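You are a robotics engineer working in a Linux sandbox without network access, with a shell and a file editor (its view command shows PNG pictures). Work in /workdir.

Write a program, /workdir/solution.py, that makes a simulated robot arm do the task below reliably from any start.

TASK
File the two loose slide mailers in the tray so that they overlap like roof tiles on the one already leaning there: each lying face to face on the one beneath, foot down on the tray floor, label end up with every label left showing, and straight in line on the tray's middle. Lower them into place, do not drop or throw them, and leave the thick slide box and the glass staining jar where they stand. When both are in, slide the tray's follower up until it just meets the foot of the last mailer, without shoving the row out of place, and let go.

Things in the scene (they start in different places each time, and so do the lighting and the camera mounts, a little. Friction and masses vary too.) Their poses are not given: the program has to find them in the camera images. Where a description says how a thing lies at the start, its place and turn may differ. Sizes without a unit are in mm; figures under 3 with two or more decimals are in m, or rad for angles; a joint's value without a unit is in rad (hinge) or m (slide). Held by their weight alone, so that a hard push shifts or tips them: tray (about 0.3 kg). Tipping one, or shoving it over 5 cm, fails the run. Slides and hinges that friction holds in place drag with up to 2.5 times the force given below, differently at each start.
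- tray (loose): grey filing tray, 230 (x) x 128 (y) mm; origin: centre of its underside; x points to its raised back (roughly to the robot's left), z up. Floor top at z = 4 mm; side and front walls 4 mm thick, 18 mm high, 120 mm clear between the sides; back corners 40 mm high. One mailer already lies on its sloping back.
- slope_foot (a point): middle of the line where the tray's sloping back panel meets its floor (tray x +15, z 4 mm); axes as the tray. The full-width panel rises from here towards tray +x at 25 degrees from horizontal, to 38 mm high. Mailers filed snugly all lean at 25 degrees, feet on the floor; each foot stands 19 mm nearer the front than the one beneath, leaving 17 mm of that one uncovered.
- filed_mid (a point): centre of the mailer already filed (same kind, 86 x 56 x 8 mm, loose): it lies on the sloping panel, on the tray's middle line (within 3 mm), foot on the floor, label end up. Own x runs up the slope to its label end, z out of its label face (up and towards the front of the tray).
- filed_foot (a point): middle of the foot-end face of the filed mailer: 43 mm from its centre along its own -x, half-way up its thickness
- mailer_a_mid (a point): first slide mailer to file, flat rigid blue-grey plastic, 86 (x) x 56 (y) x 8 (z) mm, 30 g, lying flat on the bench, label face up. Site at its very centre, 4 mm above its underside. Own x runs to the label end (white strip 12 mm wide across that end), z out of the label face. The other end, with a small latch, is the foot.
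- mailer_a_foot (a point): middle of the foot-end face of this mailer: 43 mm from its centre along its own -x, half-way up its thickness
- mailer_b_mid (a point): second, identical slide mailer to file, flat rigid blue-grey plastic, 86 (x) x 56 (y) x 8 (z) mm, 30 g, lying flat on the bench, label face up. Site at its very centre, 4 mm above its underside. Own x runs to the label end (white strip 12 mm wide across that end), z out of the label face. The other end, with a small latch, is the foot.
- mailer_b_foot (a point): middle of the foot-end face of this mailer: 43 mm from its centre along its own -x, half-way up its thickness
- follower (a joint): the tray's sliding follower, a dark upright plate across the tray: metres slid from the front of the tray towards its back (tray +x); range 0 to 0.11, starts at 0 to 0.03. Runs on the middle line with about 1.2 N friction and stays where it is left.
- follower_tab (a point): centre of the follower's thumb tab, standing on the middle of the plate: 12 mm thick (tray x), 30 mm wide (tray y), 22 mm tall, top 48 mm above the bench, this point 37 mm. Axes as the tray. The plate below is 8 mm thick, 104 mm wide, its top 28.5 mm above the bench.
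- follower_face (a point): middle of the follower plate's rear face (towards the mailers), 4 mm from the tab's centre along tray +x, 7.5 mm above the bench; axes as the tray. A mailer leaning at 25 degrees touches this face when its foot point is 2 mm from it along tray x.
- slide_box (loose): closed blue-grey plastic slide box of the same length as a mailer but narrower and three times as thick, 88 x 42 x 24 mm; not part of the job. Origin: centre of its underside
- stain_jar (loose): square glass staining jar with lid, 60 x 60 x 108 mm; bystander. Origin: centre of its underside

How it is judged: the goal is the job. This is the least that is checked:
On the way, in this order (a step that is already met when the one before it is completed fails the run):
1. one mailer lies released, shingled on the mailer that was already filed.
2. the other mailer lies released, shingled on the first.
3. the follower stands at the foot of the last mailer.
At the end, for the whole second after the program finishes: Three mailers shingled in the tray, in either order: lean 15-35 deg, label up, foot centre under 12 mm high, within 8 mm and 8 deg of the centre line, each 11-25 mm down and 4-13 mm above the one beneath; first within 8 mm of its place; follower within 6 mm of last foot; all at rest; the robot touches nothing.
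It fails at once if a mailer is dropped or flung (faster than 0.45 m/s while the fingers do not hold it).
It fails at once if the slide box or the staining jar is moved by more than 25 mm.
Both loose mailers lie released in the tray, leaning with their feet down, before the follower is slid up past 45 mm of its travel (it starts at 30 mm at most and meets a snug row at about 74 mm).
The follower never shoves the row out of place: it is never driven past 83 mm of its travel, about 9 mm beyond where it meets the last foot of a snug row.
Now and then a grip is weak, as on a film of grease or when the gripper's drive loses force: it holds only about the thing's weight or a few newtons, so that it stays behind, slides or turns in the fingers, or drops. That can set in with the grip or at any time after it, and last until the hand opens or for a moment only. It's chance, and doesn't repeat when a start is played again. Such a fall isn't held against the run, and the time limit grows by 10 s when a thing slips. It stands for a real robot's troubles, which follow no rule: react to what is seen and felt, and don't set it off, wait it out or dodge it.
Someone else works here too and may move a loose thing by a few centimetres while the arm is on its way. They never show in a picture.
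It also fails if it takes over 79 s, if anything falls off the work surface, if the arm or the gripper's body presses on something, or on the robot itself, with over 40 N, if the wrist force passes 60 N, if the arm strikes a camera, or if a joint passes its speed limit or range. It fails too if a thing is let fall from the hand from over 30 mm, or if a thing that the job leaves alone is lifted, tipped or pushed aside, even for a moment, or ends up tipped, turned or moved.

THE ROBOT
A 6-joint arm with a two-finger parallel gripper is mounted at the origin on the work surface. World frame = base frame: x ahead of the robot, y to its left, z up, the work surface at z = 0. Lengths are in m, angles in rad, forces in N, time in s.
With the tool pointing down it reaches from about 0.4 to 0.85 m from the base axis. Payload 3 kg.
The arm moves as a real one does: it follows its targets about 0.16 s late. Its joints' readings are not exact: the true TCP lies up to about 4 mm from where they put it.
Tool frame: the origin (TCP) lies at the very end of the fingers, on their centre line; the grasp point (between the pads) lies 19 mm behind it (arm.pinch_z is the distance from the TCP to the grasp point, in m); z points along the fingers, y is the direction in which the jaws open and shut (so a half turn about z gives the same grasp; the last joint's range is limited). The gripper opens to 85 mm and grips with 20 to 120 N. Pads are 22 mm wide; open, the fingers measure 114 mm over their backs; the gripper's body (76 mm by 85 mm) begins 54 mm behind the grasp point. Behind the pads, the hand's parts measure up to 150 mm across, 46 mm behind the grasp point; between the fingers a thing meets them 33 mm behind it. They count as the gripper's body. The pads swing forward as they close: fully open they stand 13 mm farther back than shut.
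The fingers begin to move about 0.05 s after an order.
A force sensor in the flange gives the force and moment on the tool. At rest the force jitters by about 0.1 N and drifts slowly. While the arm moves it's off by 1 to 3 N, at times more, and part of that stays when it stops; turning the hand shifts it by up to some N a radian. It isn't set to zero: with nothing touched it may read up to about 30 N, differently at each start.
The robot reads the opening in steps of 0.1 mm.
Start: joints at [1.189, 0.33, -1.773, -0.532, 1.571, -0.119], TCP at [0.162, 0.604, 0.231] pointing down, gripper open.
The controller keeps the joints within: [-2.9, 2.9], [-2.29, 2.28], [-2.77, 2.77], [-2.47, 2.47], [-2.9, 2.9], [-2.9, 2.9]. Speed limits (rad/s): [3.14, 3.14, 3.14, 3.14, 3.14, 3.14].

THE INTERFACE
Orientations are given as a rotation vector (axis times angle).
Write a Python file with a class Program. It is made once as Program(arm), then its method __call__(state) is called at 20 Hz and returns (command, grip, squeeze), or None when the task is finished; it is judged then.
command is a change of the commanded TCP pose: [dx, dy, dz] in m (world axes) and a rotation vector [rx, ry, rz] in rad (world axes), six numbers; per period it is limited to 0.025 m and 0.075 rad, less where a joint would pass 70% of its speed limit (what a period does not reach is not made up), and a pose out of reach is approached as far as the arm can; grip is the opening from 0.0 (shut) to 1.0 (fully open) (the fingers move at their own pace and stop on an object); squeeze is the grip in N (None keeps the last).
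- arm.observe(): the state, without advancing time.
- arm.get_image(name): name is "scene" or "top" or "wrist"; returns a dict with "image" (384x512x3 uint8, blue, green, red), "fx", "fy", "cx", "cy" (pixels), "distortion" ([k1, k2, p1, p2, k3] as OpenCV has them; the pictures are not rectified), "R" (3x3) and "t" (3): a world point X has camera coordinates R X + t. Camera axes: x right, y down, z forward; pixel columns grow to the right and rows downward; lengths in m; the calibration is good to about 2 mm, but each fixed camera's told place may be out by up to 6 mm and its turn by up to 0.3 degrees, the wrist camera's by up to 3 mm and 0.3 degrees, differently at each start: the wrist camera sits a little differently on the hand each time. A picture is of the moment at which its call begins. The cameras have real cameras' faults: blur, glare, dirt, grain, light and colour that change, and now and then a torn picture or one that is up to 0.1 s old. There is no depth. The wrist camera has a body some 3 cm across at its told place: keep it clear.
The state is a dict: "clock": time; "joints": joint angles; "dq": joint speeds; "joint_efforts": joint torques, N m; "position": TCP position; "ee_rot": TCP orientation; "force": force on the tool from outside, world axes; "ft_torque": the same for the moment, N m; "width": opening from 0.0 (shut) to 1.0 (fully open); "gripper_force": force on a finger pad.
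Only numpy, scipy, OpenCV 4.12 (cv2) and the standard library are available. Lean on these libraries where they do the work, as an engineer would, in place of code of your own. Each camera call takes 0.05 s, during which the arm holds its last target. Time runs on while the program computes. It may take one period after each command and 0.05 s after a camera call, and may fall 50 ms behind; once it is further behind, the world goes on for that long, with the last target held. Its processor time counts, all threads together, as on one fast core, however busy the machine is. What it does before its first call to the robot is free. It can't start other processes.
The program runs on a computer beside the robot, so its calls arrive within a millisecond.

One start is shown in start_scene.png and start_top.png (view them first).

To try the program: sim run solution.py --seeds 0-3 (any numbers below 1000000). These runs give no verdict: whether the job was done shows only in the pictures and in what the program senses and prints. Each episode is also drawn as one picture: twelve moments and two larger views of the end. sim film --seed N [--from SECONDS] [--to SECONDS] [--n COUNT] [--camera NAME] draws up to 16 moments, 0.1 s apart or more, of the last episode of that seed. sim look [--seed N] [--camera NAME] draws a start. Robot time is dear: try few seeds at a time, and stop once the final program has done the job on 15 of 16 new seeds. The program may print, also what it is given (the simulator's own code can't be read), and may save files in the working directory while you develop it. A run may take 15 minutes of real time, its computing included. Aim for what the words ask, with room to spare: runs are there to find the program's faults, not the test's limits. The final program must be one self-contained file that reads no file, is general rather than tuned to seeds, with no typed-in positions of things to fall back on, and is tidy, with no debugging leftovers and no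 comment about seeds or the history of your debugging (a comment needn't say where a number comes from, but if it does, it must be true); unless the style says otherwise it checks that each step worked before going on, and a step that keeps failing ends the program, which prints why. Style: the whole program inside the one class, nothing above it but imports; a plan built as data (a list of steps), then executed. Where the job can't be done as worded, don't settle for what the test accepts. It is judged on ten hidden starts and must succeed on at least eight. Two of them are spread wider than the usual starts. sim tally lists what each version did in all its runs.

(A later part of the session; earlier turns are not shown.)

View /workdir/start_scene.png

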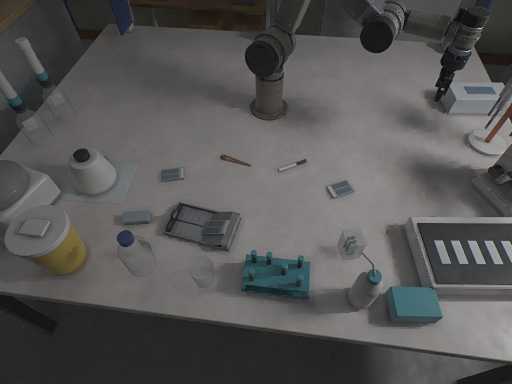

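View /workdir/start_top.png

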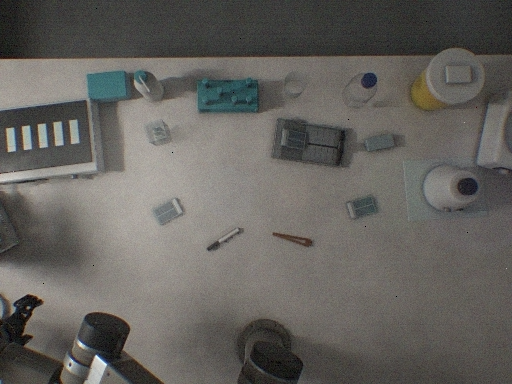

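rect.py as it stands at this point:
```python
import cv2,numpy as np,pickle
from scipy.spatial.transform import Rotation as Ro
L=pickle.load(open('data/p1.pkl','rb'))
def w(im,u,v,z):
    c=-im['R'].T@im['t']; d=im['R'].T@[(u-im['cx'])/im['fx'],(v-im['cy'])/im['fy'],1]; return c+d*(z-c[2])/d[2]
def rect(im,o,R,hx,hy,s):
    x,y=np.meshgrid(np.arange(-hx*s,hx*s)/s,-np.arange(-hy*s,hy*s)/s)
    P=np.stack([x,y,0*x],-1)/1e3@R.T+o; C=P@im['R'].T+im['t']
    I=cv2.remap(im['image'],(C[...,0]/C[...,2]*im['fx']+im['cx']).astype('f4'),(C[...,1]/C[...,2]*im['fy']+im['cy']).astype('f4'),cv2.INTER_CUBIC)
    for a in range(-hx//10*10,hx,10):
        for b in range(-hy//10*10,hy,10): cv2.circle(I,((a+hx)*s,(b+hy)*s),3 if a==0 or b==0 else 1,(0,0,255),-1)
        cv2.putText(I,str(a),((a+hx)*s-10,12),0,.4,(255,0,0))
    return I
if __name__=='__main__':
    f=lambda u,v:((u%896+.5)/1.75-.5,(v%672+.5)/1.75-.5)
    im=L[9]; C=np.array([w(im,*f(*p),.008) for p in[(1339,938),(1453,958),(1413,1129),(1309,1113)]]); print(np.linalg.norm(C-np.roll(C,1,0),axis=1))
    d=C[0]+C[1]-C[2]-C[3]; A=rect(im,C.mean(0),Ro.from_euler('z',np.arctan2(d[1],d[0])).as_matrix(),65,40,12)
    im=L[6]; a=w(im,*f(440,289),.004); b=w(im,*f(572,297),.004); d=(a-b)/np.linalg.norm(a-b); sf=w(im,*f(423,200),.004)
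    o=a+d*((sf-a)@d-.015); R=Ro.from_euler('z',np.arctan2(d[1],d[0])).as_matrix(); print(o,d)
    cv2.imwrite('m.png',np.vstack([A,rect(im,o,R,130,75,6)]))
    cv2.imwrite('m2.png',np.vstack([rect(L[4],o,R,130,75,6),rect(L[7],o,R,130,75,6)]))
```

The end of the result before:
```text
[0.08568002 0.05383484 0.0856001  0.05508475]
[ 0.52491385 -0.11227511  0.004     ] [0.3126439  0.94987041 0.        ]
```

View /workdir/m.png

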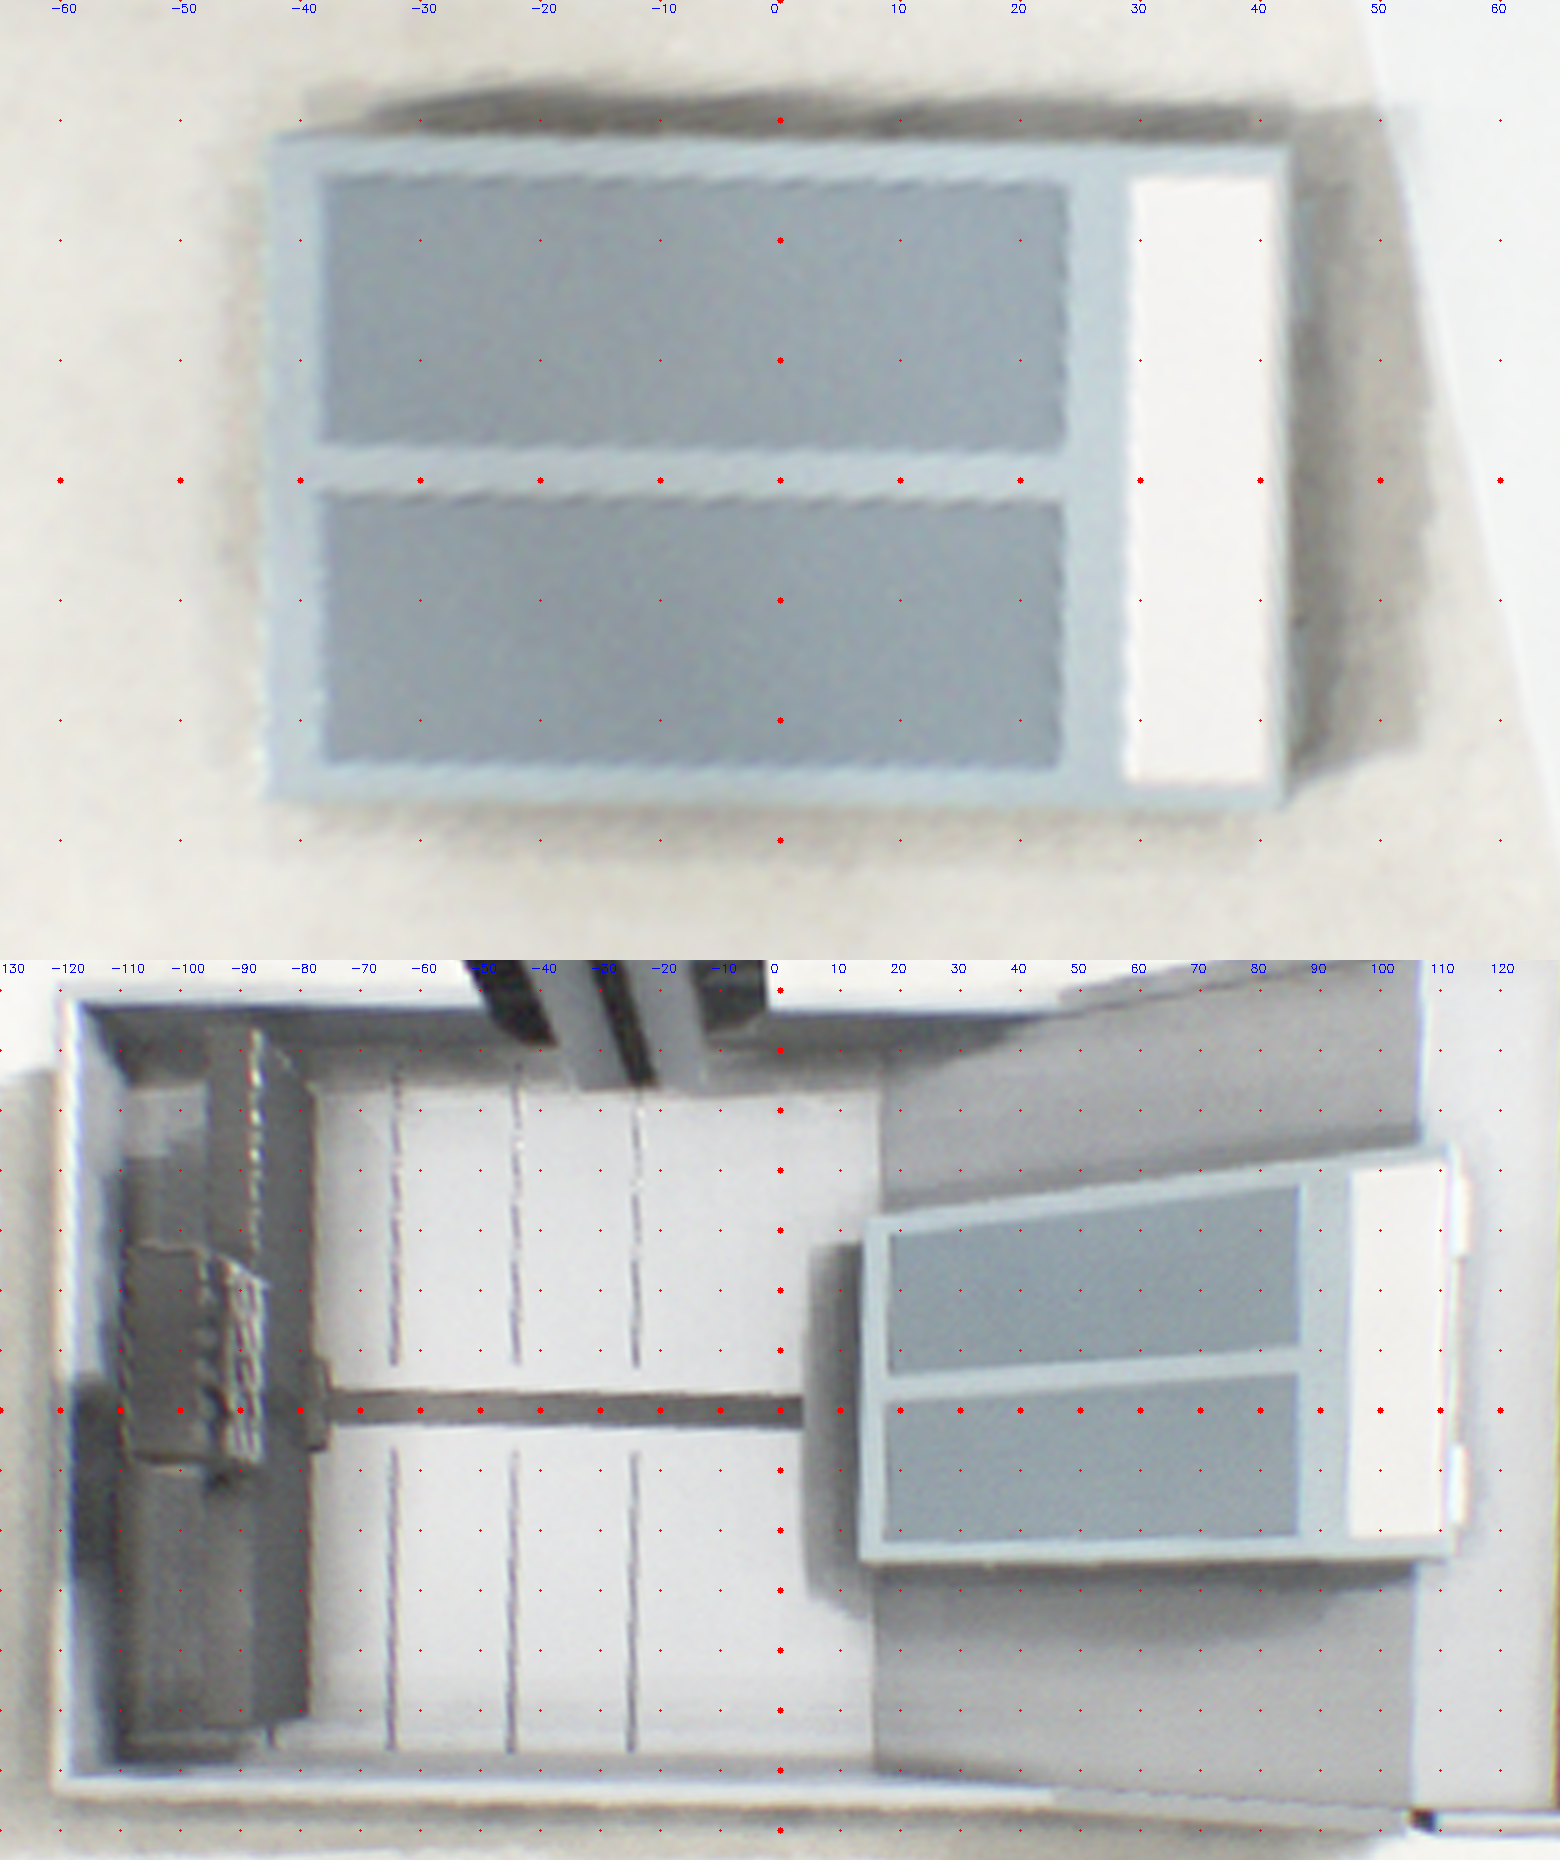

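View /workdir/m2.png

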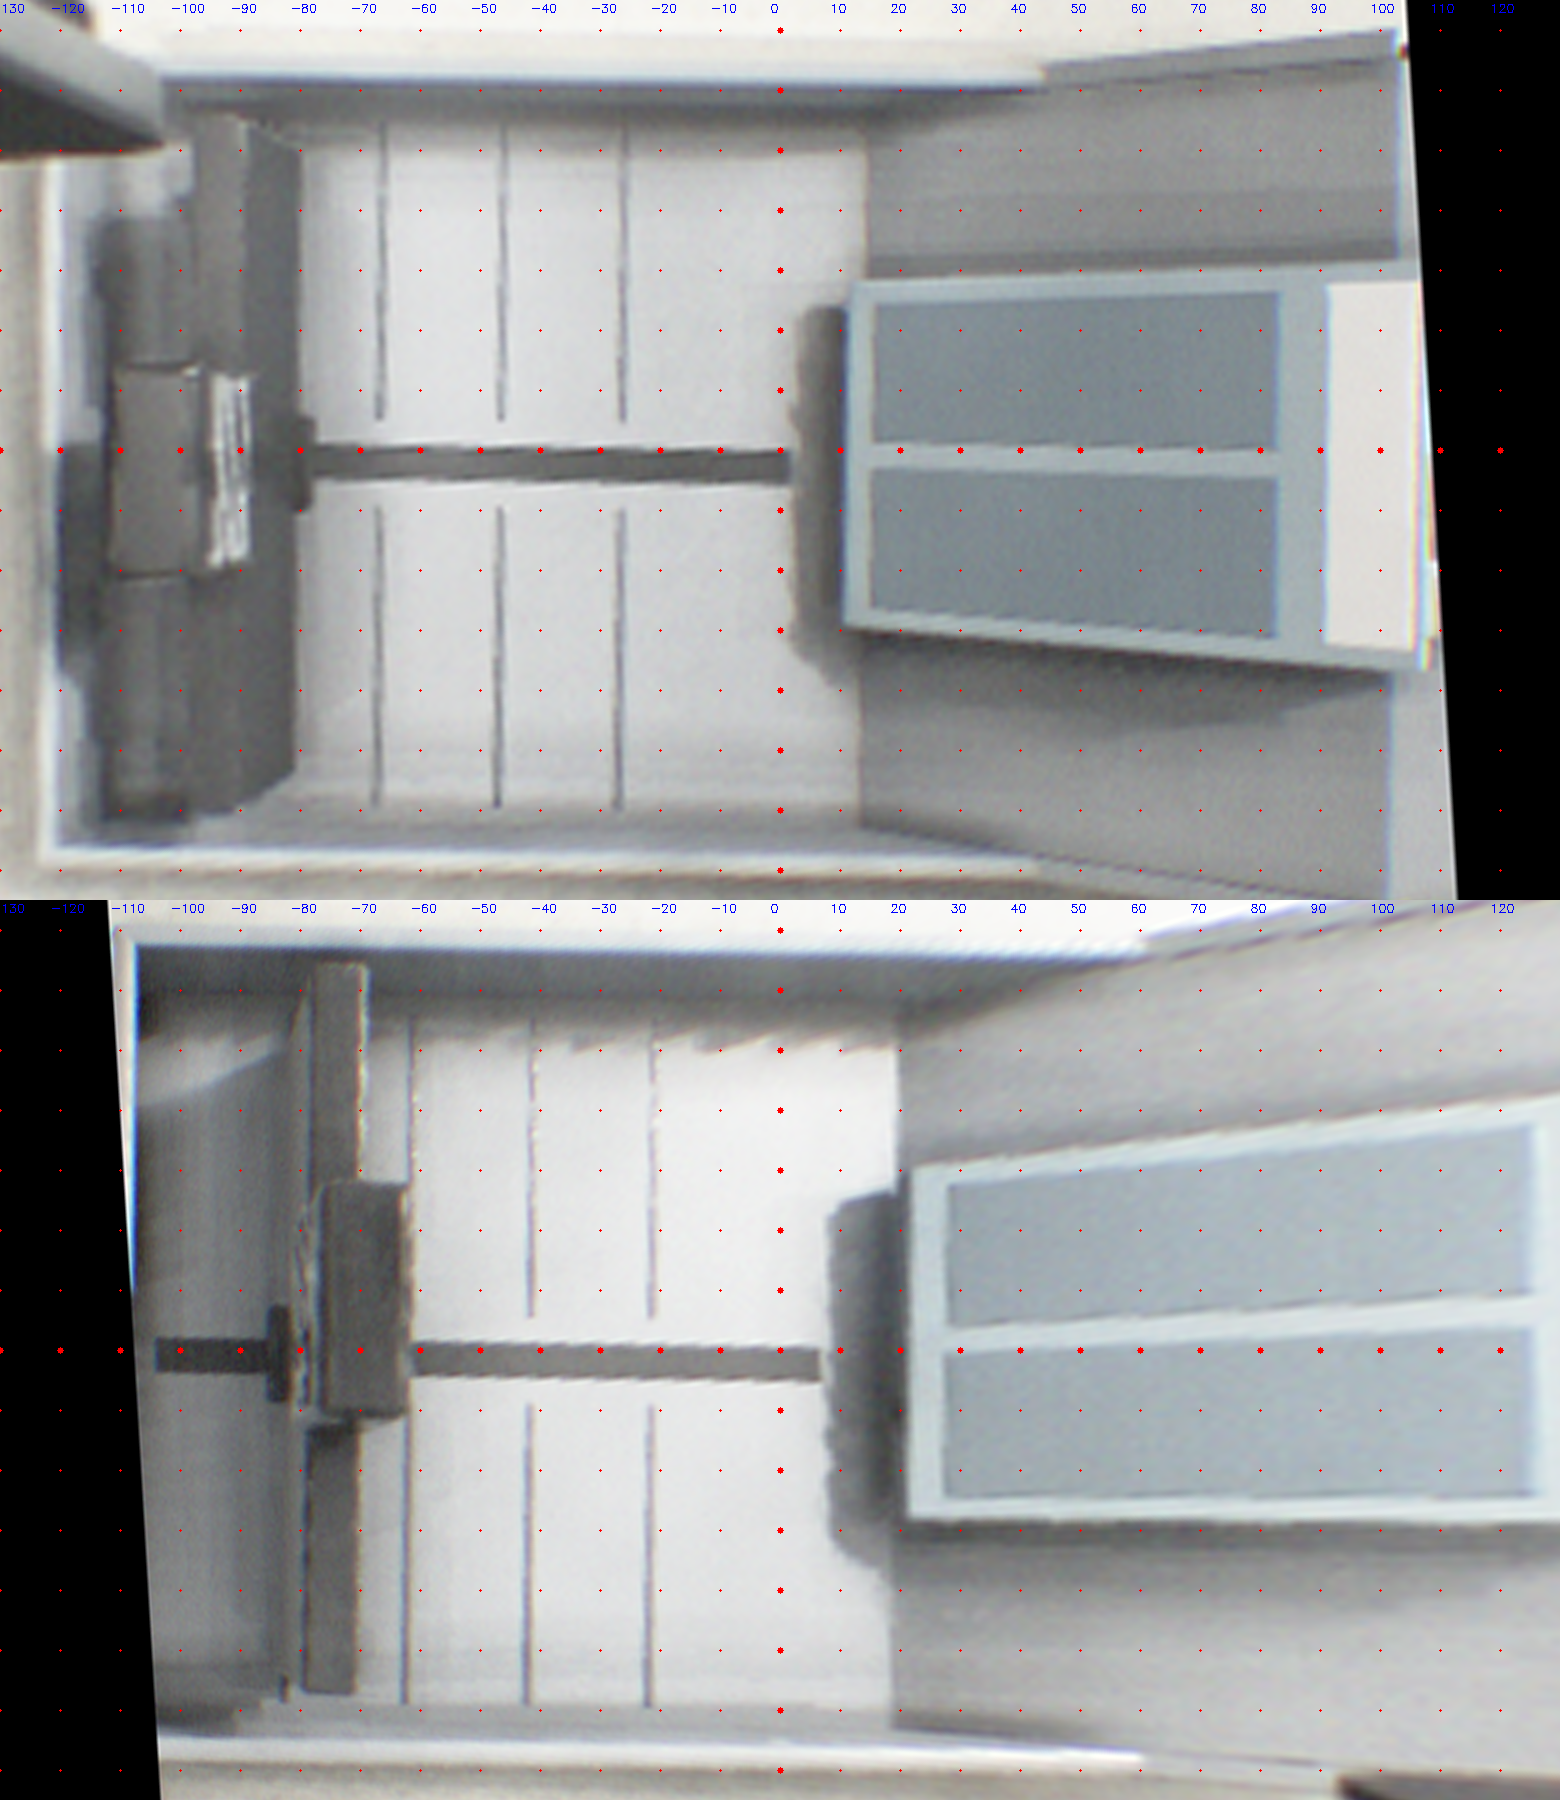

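```bash
cd /workdir; for s in $(seq 6 23); do sim look --seed $s --camera top >/dev/null; done
cat > vis.py <<'E'
import cv2
import numpy as np
from scipy.ndimage import gaussian_filter1d
from scipy.optimize import least_squares
from scipy.spatial.transform import Rotation


class Program:
    LEAN = np.radians(25)
    @staticmethod
    def pose(xyz=(0, 0, 0), yaw=0.0, lean=0.0, roll=0.0):
        T = np.eye(4)
        T[:3, :3] = Rotation.from_euler("ZYX", [yaw, -lean, roll]).as_matrix()
        T[:3, 3] = xyz
        return T
    @staticmethod
    def angles(T):
        return Rotation.from_matrix(T[:3, :3]).as_euler("ZYX") * [1, -1, 1]
    @staticmethod
    def apply(T, points):
        return points @ T[:3, :3].T + T[:3, 3]
    def project(self, view, T, points):
        q = self.apply(view["P"] @ T, points)
        return q[..., :2] / q[..., 2:]

    def make_view(self, shot, tool=None, opening=85):
        K = np.array([[shot["fx"], 0, shot["cx"]], [0, shot["fy"], shot["cy"]], [0, 0, 1]])
        R = np.asarray(shot["R"])
        eye = -R.T @ shot["t"] * 1000
        if tool is not None: eye = eye + tool[:3,:3] @ self.camera_shift
        image = shot["image"].astype(np.float32)
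        grey = cv2.cvtColor(image, cv2.COLOR_BGR2GRAY)
        blue = cv2.GaussianBlur(np.log((image[..., 0] + 10) / (image[..., 2] + 10)), (0, 0), 1)
        return dict(grey=grey, tones=cv2.merge([np.log(grey + 10), blue]), eye=eye, P=K @ np.c_[R, -R @ eye], tool=tool, opening=opening)

    MAILER_PATCHES = [(-43, 43, -28, 28, -0.15, 0.15), (-38.5, 24, 2, 25, -0.42, 0.2), (-38.5, 24, -25, -2, -0.42, 0.2), (29.5, 41.5, -25.5, 25.5, 0.12, 0.0)]
    TRAY_PATCHES = [(-115, 115, -64, 64, -0.55, 0.05), (-105, -75, -52, 52, -0.95, 0.05), (-75, 10, -3, 3, -1.1, 0.05), (12, 90, -28, 28, -0.5, 0.2), (77, 88, -25, 25, -0.1, 0.0)]

    @staticmethod
    def template(patches, margin, cell):
        half = np.round((np.array(patches[0])[[1, 3]] + margin) / cell).astype(int)
        x, y = (np.arange(-h, h + 1) * cell for h in half)
        image = np.zeros((len(y), len(x), 2))
        for x0, x1, y0, y1, *tone in patches:
            cover = np.outer(np.clip(np.minimum(y - y0, y1 - y) / cell + 0.5, 0, 1),
                             np.clip(np.minimum(x - x0, x1 - x) / cell + 0.5, 0, 1))[..., None]
            image += cover * (tone - image)
        return cv2.GaussianBlur(image.astype(np.float32), (0, 0), 0.7), half

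    def search(self, view, patches, planes, radius, cell, margin, count=1):
        template, half = self.template(patches, margin, cell)
        n = int(radius / cell)
        size = half + n
        grid = np.array([[cell, 0, -size[0] * cell], [0, cell, -size[1] * cell], [0, 0, 0], [0, 0, 1]])
        tones = view["tones"] if view["tool"] is None else cv2.GaussianBlur(view["tones"], (0, 0), 1.2)
        hits = []
        for plane in planes:
            flat = cv2.warpPerspective(tones, view["P"] @ plane @ grid, tuple(2 * size + 1), flags=cv2.INTER_LINEAR | cv2.WARP_INVERSE_MAP, borderMode=cv2.BORDER_REPLICATE)
            scores = cv2.matchTemplate(flat, template, cv2.TM_CCOEFF_NORMED)
            for _ in range(count):
                _, score, _, at = cv2.minMaxLoc(scores)
                cv2.circle(scores, at, int(40 / cell), -1, -1)
                ray = self.apply(plane, np.r_[(np.array(at) - n) * cell, 0]) - view["eye"]
                hit = plane.copy()
                hit[:3, 3] = view["eye"] + ray * (plane[2, 3] - view["eye"][2]) / ray[2]
                hits.append((score, hit))
        best = []
        for score, hit in sorted(hits, key=lambda h: -h[0]):
            if len(best) < count and all(np.linalg.norm(hit[:2, 3] - b[:2, 3]) > 45 for _, b in best):
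                best.append((score, hit))
        return best

    @staticmethod
    def edge_model(lines):
        rows = []
        for start, end, across, kind in lines:
            start, end = np.array(start, float), np.array(end, float)
            length = np.linalg.norm(end - start)
            for point in np.linspace(start, end, max(2, int(length / 3.5))):
                rows.append([*point, *(end - start) / length, *across, kind])
        return np.array(rows)
    RISE, LINE, ANY = range(3)
    def mailer_edges(self, a=-38.5, b=24, c=29.5, d=41.5, w=25, v=2):
        lines = [((c, -22, 4), (c, 22, 4), (1, 0, 0), self.RISE)]
        for s in (-1, 1):
            lines += [((-35, w * s, 4), (21, w * s, 4), (0, s, 0), self.RISE),
                      ((-35, v * s, 4), (21, v * s, 4), (0, -s, 0), self.RISE),
                      ((a, 5 * s, 4), (a, 23 * s, 4), (-1, 0, 0), self.RISE),
                      ((b, 5 * s, 4), (b, 23 * s, 4), (1, 0, 0), self.RISE)]
        return self.edge_model(lines)
    def tray_edges(self, foot=12):
        lines=[]
        for s in (-1, 1):
            lines += [((x, 10 * s, 4), (x, 52 * s, 4), (1, 0, 0), self.LINE) for x in (-25, -45, -65)]
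            lines += [((-64, 2.75 * s, 4), (foot-12, 2.75 * s, 4), (0, s, 0), self.RISE),
                      ((-70, 60 * s, 18), (30, 60 * s, 18), (0, s, 0), self.RISE),
                      ((15, 35 * s, 4), (15, 57 * s, 4), (1, 0, 0), self.ANY),
                      ((87.5, 35 * s, 37.8), (87.5, 57 * s, 37.8), (1, 0, 0), self.ANY)]
        return self.edge_model(lines)

    def visible(self, view, T, points):
        uv = self.project(view, T, points)
        inside = np.all((uv > 4) & (uv < np.array(view["grey"].shape[::-1]) - 5), axis=1)
        to_tool = np.linalg.inv(view["tool"])
        eye = self.apply(to_tool, view["eye"])
        rays = self.apply(to_tool @ T, points) - eye
        x, y, _ = (eye - rays * eye[2] / rays[:, 2:]).T
        return inside & ((x > 14) | ((x > -42) & (np.abs(y) < view["opening"] / 2 - 2)))

    def edge_response(self, view, T, edges, offsets):
        points = (edges[:, None, None, :3] + edges[:, None, None, 6:9] * offsets[:, None, None]
                  + edges[:, None, None, 3:6] * np.linspace(-1.5, 1.5, 4)[:, None])
        uv = self.project(view, T, points).astype(np.float32).reshape(len(edges), -1, 2)
        profile = cv2.remap(view["grey"], uv, None, cv2.INTER_LINEAR, borderMode=cv2.BORDER_REPLICATE)
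        profile = profile.reshape(len(edges), len(offsets), -1).mean(axis=2)
        profile /= profile.mean(axis=1, keepdims=True) + 10
        step = offsets[1] - offsets[0]
        slope, bend = (gaussian_filter1d(profile, 0.6 / step, order=k, mode="nearest", truncate=6) / step ** k for k in (1, 2))
        return np.choose(edges[:, 9:].astype(int), [slope, bend, np.abs(slope)])

    def fit(self, view, edges, guess, slack, spans=(4, 2.5, 1.5)):
        slack = np.r_[slack[:3], np.radians(slack[3:])]
        def moved(p):
            return guess @ self.pose(p[:3] * slack[:3], *p[3:] * slack[3:])
        p = np.zeros(6)
        for span in spans:
            T = moved(p)
            seen = edges[self.visible(view, T, edges[:, :3])]
            if len(seen) < 0.25 * len(edges):
                return guess, 0.0
            offsets = np.arange(-span - 2, span + 2.01, 0.125)
            response = self.edge_response(view, T, seen, offsets)
            peak = np.argmax(response * (np.abs(offsets) <= span), axis=1)
            found = (response[np.arange(len(seen)), peak] > 0.012) & (np.abs(offsets[peak]) < span)
            if found.sum() < 12:
                return guess, 0.0
            points, along, across = np.split(seen[found, :9], 3, axis=1)
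            target = self.project(view, T, points + across * offsets[peak[found], None])
            normal = (self.project(view, T, points + along) - self.project(view, T, points))[:, ::-1] * [1, -1]
            normal /= np.linalg.norm(normal, axis=1, keepdims=True)
            def misses(p):
                return np.sum((self.project(view, moved(p), points) - target) * normal, axis=1)
            def cost(p):
                m = misses(p)
                return np.r_[np.sign(m) * np.sqrt(np.log1p((m / (0.3 * span)) ** 2)), p]
            p = least_squares(cost, p, method="lm", xtol=1e-3, ftol=1e-3, diff_step=None, max_nfev=80).x
        self.dbg=(points, misses(p), target, across, offsets[peak[found]])
        return moved(p), np.sum(np.abs(misses(p)) < 0.7) / len(seen)
E
cat > t1.py <<'E'
from vis import *
import pickle,time,glob
np.set_printoptions(precision=2,suppress=True,linewidth=150)
L=pickle.load(open('data/p1.pkl','rb')); s=Program(); s.camera_shift=np.zeros(3)
out=[]
for f in [f'pics/look_{i}.png' for i in list(range(1,7))+list(range(8,26))]:
    import os
    if not os.path.exists(f): continue
    sh=dict(L[0]); sh['image']=I=cv2.imread(f); v=s.make_view(sh); t=time.process_time()
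    tr=s.search(v,s.TRAY_PATCHES,[s.pose((550,0,15),y) for y in np.radians(np.arange(30,151,6))],450,4,14)
    ms=s.search(v,s.MAILER_PATCHES,[s.pose((550,0,8),y) for y in np.radians(np.arange(0,360,10))],600,3,6,8)
    ms=[m for m in ms if 330<np.hypot(*m[1][:2,3])<880]
    print(f,round(time.process_time()-t,2),round(tr[0][0],2),np.array([m[0] for m in ms]))
    for k,(sc,T) in enumerate(tr+ms[:4]):
        a,b=s.project(v,T,np.array([[0,0,0],[60,0,0.]])).astype(int); cv2.line(I,a,b,(0,0,255)); cv2.putText(I,'%d'%(sc*100),b,0,.45,(0,0,255))
    out.append(I[40:260,80:450])
    if len(out)==1: tr0,ms0=tr,ms
while len(out)%5: out.append(out[0]*0)
cv2.imwrite('m.png',np.vstack([np.hstack(out[i:i+5]) for i in range(0,len(out),5)]))
def show(T): return np.r_[T[:3,3],np.degrees(s.angles(T))]
for l in L[3:]:
    tool=np.eye(4); tool[:3,:3]=Rotation.from_rotvec(l['st']['ee_rot']).as_matrix(); tool[:3,3]=l['st']['position']*1e3
    v=s.make_view(l,tool,l['st']['width']*85); t=time.process_time()
    if l['tag']=='tray':
        T=tr0[0][1]@s.pose((0,0,-15)); rel=s.pose((52.3,0,25.8),0,s.LEAN); F=T@rel@s.pose((0,0,4)); y=s.angles(T)[0]
        sc,H=s.search(v,s.MAILER_PATCHES,[s.pose(F[:3,3],y+d,s.LEAN) for d in np.radians(np.arange(-18,19,6))],50,2,0)[0]
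        M,q=s.fit(v,s.mailer_edges(),H@s.pose((0,0,-4)),(5,5,5,5,3,3))
        T,q2=s.fit(v,s.tray_edges(),s.pose((M@np.linalg.inv(rel))[:3,3],s.angles(M)[0]),(3,3,3,3,.2,.2))
        print(round(sc,2),show(M),round(q,2),show(T),round(q2,2),show(np.linalg.inv(T)@M),round(time.process_time()-t,2))
        P,m,_,ac,of=s.dbg; key=np.where(ac[:,0]!=0,P[:,0],1000+P[:,1]); print('    ',{float(k):(round(float(np.median(of[key==k])),2),int((key==k).sum())) for k in np.unique(key)})
    else:
      for _,G in ms0[:2]:
        sc,H=s.search(v,s.MAILER_PATCHES,[s.pose(G[:3,3],d) for d in np.radians(np.arange(0,360,8))],60,2,0)[0]
        M,q=s.fit(v,s.mailer_edges(),H@s.pose((0,0,-4)),(5,5,5,5,3,3)); print('m',round(sc,2),show(G),show(M),q,round(time.process_time()-t,2))
        P,m,_,ac,of=s.dbg; key=np.where(ac[:,0]!=0,P[:,0],1000+P[:,1]); print('    ',{float(k):(round(float(np.median(of[key==k])),2),int((key==k).sum())) for k in np.unique(key)})
E
ls pics; python3 t1.py
```

View /workdir/m.png

```text
film_2_0.png
look_1.png
look_10.png
look_11.png
look_12.png
look_13.png
look_14.png
look_15.png
look_16.png
look_17.png
look_18.png
look_19.png
look_2.png
look_20.png
look_21.png
look_22.png
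look_23.png
look_24.png
look_25.png
look_3.png
look_4.png
look_5.png
look_6.png
look_7.png
look_8.png
look_9.png
pics/look_1.png 0.77 0.72 [0.9  0.84 0.77 0.75 0.73 0.72]
pics/look_2.png 0.78 0.69 [0.88 0.87 0.75 0.7  0.69 0.68]
pics/look_3.png 0.69 0.76 [0.91 0.91 0.76 0.74 0.74 0.68 0.68]
pics/look_4.png 0.72 0.78 [0.87 0.75 0.74 0.68 0.66]
pics/look_5.png 0.8 0.75 [0.9  0.89 0.73 0.72 0.69]
pics/look_6.png 0.75 0.71 [0.89 0.77 0.76 0.73 0.73 0.71]
pics/look_8.png 0.72 0.77 [0.92 0.91 0.77 0.68 0.68 0.67]
pics/look_9.png 0.78 0.82 [0.9  0.84 0.76 0.7  0.69 0.68]
pics/look_10.png 0.74 0.77 [0.9  0.77 0.75 0.72 0.71 0.69]
pics/look_11.png 0.72 0.67 [0.9  0.84 0.75 0.69 0.63]
pics/look_12.png 0.79 0.77 [0.85 0.79 0.78 0.7  0.69]
pics/look_13.png 0.78 0.81 [0.9  0.9  0.76 0.67]
pics/look_14.png 0.73 0.62 [0.9  0.87 0.75 0.72 0.7  0.69]
pics/look_15.png 0.75 0.79 [0.93 0.9  0.76 0.73 0.68 0.67]
pics/look_16.png 0.81 0.79 [0.9  0.83 0.77 0.73 0.73 0.7 ]
pics/look_17.png 0.8 0.8 [0.91 0.9  0.75 0.7  0.68]
pics/look_18.png 0.73 0.69 [0.86 0.77 0.75 0.68 0.67 0.65]
pics/look_19.png 0.78 0.81 [0.93 0.92 0.77 0.73 0.69]
pics/look_20.png 0.8 0.79 [0.9  0.88 0.76 0.66 0.66 0.65]
pics/look_21.png 0.74 0.81 [0.91 0.88 0.78 0.72]
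pics/look_22.png 0.82 0.81 [0.93 0.93 0.78 0.78 0.73 0.71]
pics/look_23.png 0.78 0.79 [0.93 0.92 0.78 0.77 0.68]
pics/look_24.png 0.73 0.77 [0.89 0.88 0.72 0.7  0.7  0.69 0.68]
pics/look_25.png 0.7 0.73 [0.9  0.81 0.76 0.73 0.68]
0.88 [542.75 -64.32  21.51  70.87  22.42   0.26] 0.9 [ 527.65 -113.94    2.86   71.23   -0.15   -0.01] 1.0 [51.8   1.67 18.79 -0.35 22.57  0.27] 0.05
     {-65.0: (0.0, 24), -45.0: (0.06, 24), -25.0: (-0.19, 24), 15.0: (-0.56, 12), 87.5: (0.44, 12), 940.0: (-0.25, 28), 997.25: (0.38, 18), 1002.75: (-0.06, 18), 1060.0: (0.0, 19)}
0.84 [542.46 -62.96  23.41  70.86  20.47  -0.4 ] 0.89 [ 526.96 -114.29    1.47   71.18    0.01    0.06] 0.93 [53.59  1.91 21.94 -0.29 20.46 -0.46] 0.05
     {-65.0: (0.06, 24), -45.0: (-0.06, 24), -25.0: (-0.12, 24), 15.0: (-0.38, 11), 87.5: (1.06, 12), 940.0: (-0.25, 28), 997.25: (0.25, 18), 1002.75: (0.0, 18), 1060.0: (0.0, 28)}
0.76 [543.56 -64.15  21.49  71.15  23.42  -0.62] 0.88 [ 528.58 -114.76    2.29   71.06   -0.01   -0.04] 0.98 [52.73  2.24 19.2   0.07 23.43 -0.57] 0.03
     {-25.0: (0.0, 13), 15.0: (-0.38, 3), 87.5: (0.12, 12), 997.25: (0.06, 10), 1002.75: (0.12, 10), 1060.0: (-0.31, 2)}
0.84 [540.51 -60.63  25.82  71.44  23.55  -3.55] 0.9 [ 525.52 -111.47    1.27   71.28    0.06   -0.07] 0.94 [52.99  2.09 24.49  0.13 23.49 -3.47] 0.04
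     {-65.0: (0.12, 20), -45.0: (0.0, 20), -25.0: (-0.12, 21), 15.0: (-0.38, 9), 87.5: (0.75, 7), 940.0: (-0.12, 28), 997.25: (0.25, 18), 1002.75: (0.0, 18)}
0.74 [543.4  -57.85  25.49  70.62  27.53  -1.63] 0.9 [ 528.12 -110.59    1.57   71.11    0.15   -0.15] 0.95 [54.91  2.54 23.78 -0.58 27.38 -1.46] 0.04
     {-65.0: (0.0, 23), -45.0: (0.0, 24), -25.0: (0.0, 24), 15.0: (0.0, 12), 87.5: (1.0, 4), 940.0: (0.0, 28), 997.25: (0.12, 18), 1002.75: (0.12, 18), 1060.0: (-0.12, 28)}
m 0.72 [ 540.84 -397.45    8.     80.     -0.      0.  ] [ 489.56 -430.16    4.    -48.     -0.      0.  ] 0.0 0.05
     {-65.0: (0.0, 23), -45.0: (0.0, 24), -25.0: (0.0, 24), 15.0: (0.0, 12), 87.5: (1.0, 4), 940.0: (0.0, 28), 997.25: (0.12, 18), 1002.75: (0.12, 18), 1060.0: (-0.12, 28)}
m 0.85 [ 634.39 -258.79    8.     50.     -0.      0.  ] [ 612.64 -273.05    1.53 -133.31    1.6     1.99] 1.0 0.12
     {-38.5: (0.12, 10), 24.0: (0.19, 10), 29.5: (0.0, 12), 975.0: (-0.12, 16), 998.0: (0.12, 16), 1002.0: (0.0, 16), 1025.0: (-0.12, 16)}
m 0.91 [ 540.84 -397.45    8.     80.     -0.      0.  ] [ 533.89 -398.18    1.85   79.4     0.35   -1.48] 0.875 0.07
     {-38.5: (0.0, 10), 24.0: (0.0, 10), 29.5: (-1.12, 5), 975.0: (0.0, 16), 998.0: (0.0, 16), 1002.0: (0.12, 16), 1025.0: (0.0, 16)}
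m 0.76 [ 634.39 -258.79    8.     50.     -0.      0.  ] [ 623.25 -208.76    4.     -8.     -0.      0.  ] 0.0 0.12
     {-38.5: (0.0, 10), 24.0: (0.0, 10), 29.5: (-1.12, 5), 975.0: (0.0, 16), 998.0: (0.0, 16), 1002.0: (0.12, 16), 1025.0: (0.0, 16)}
```

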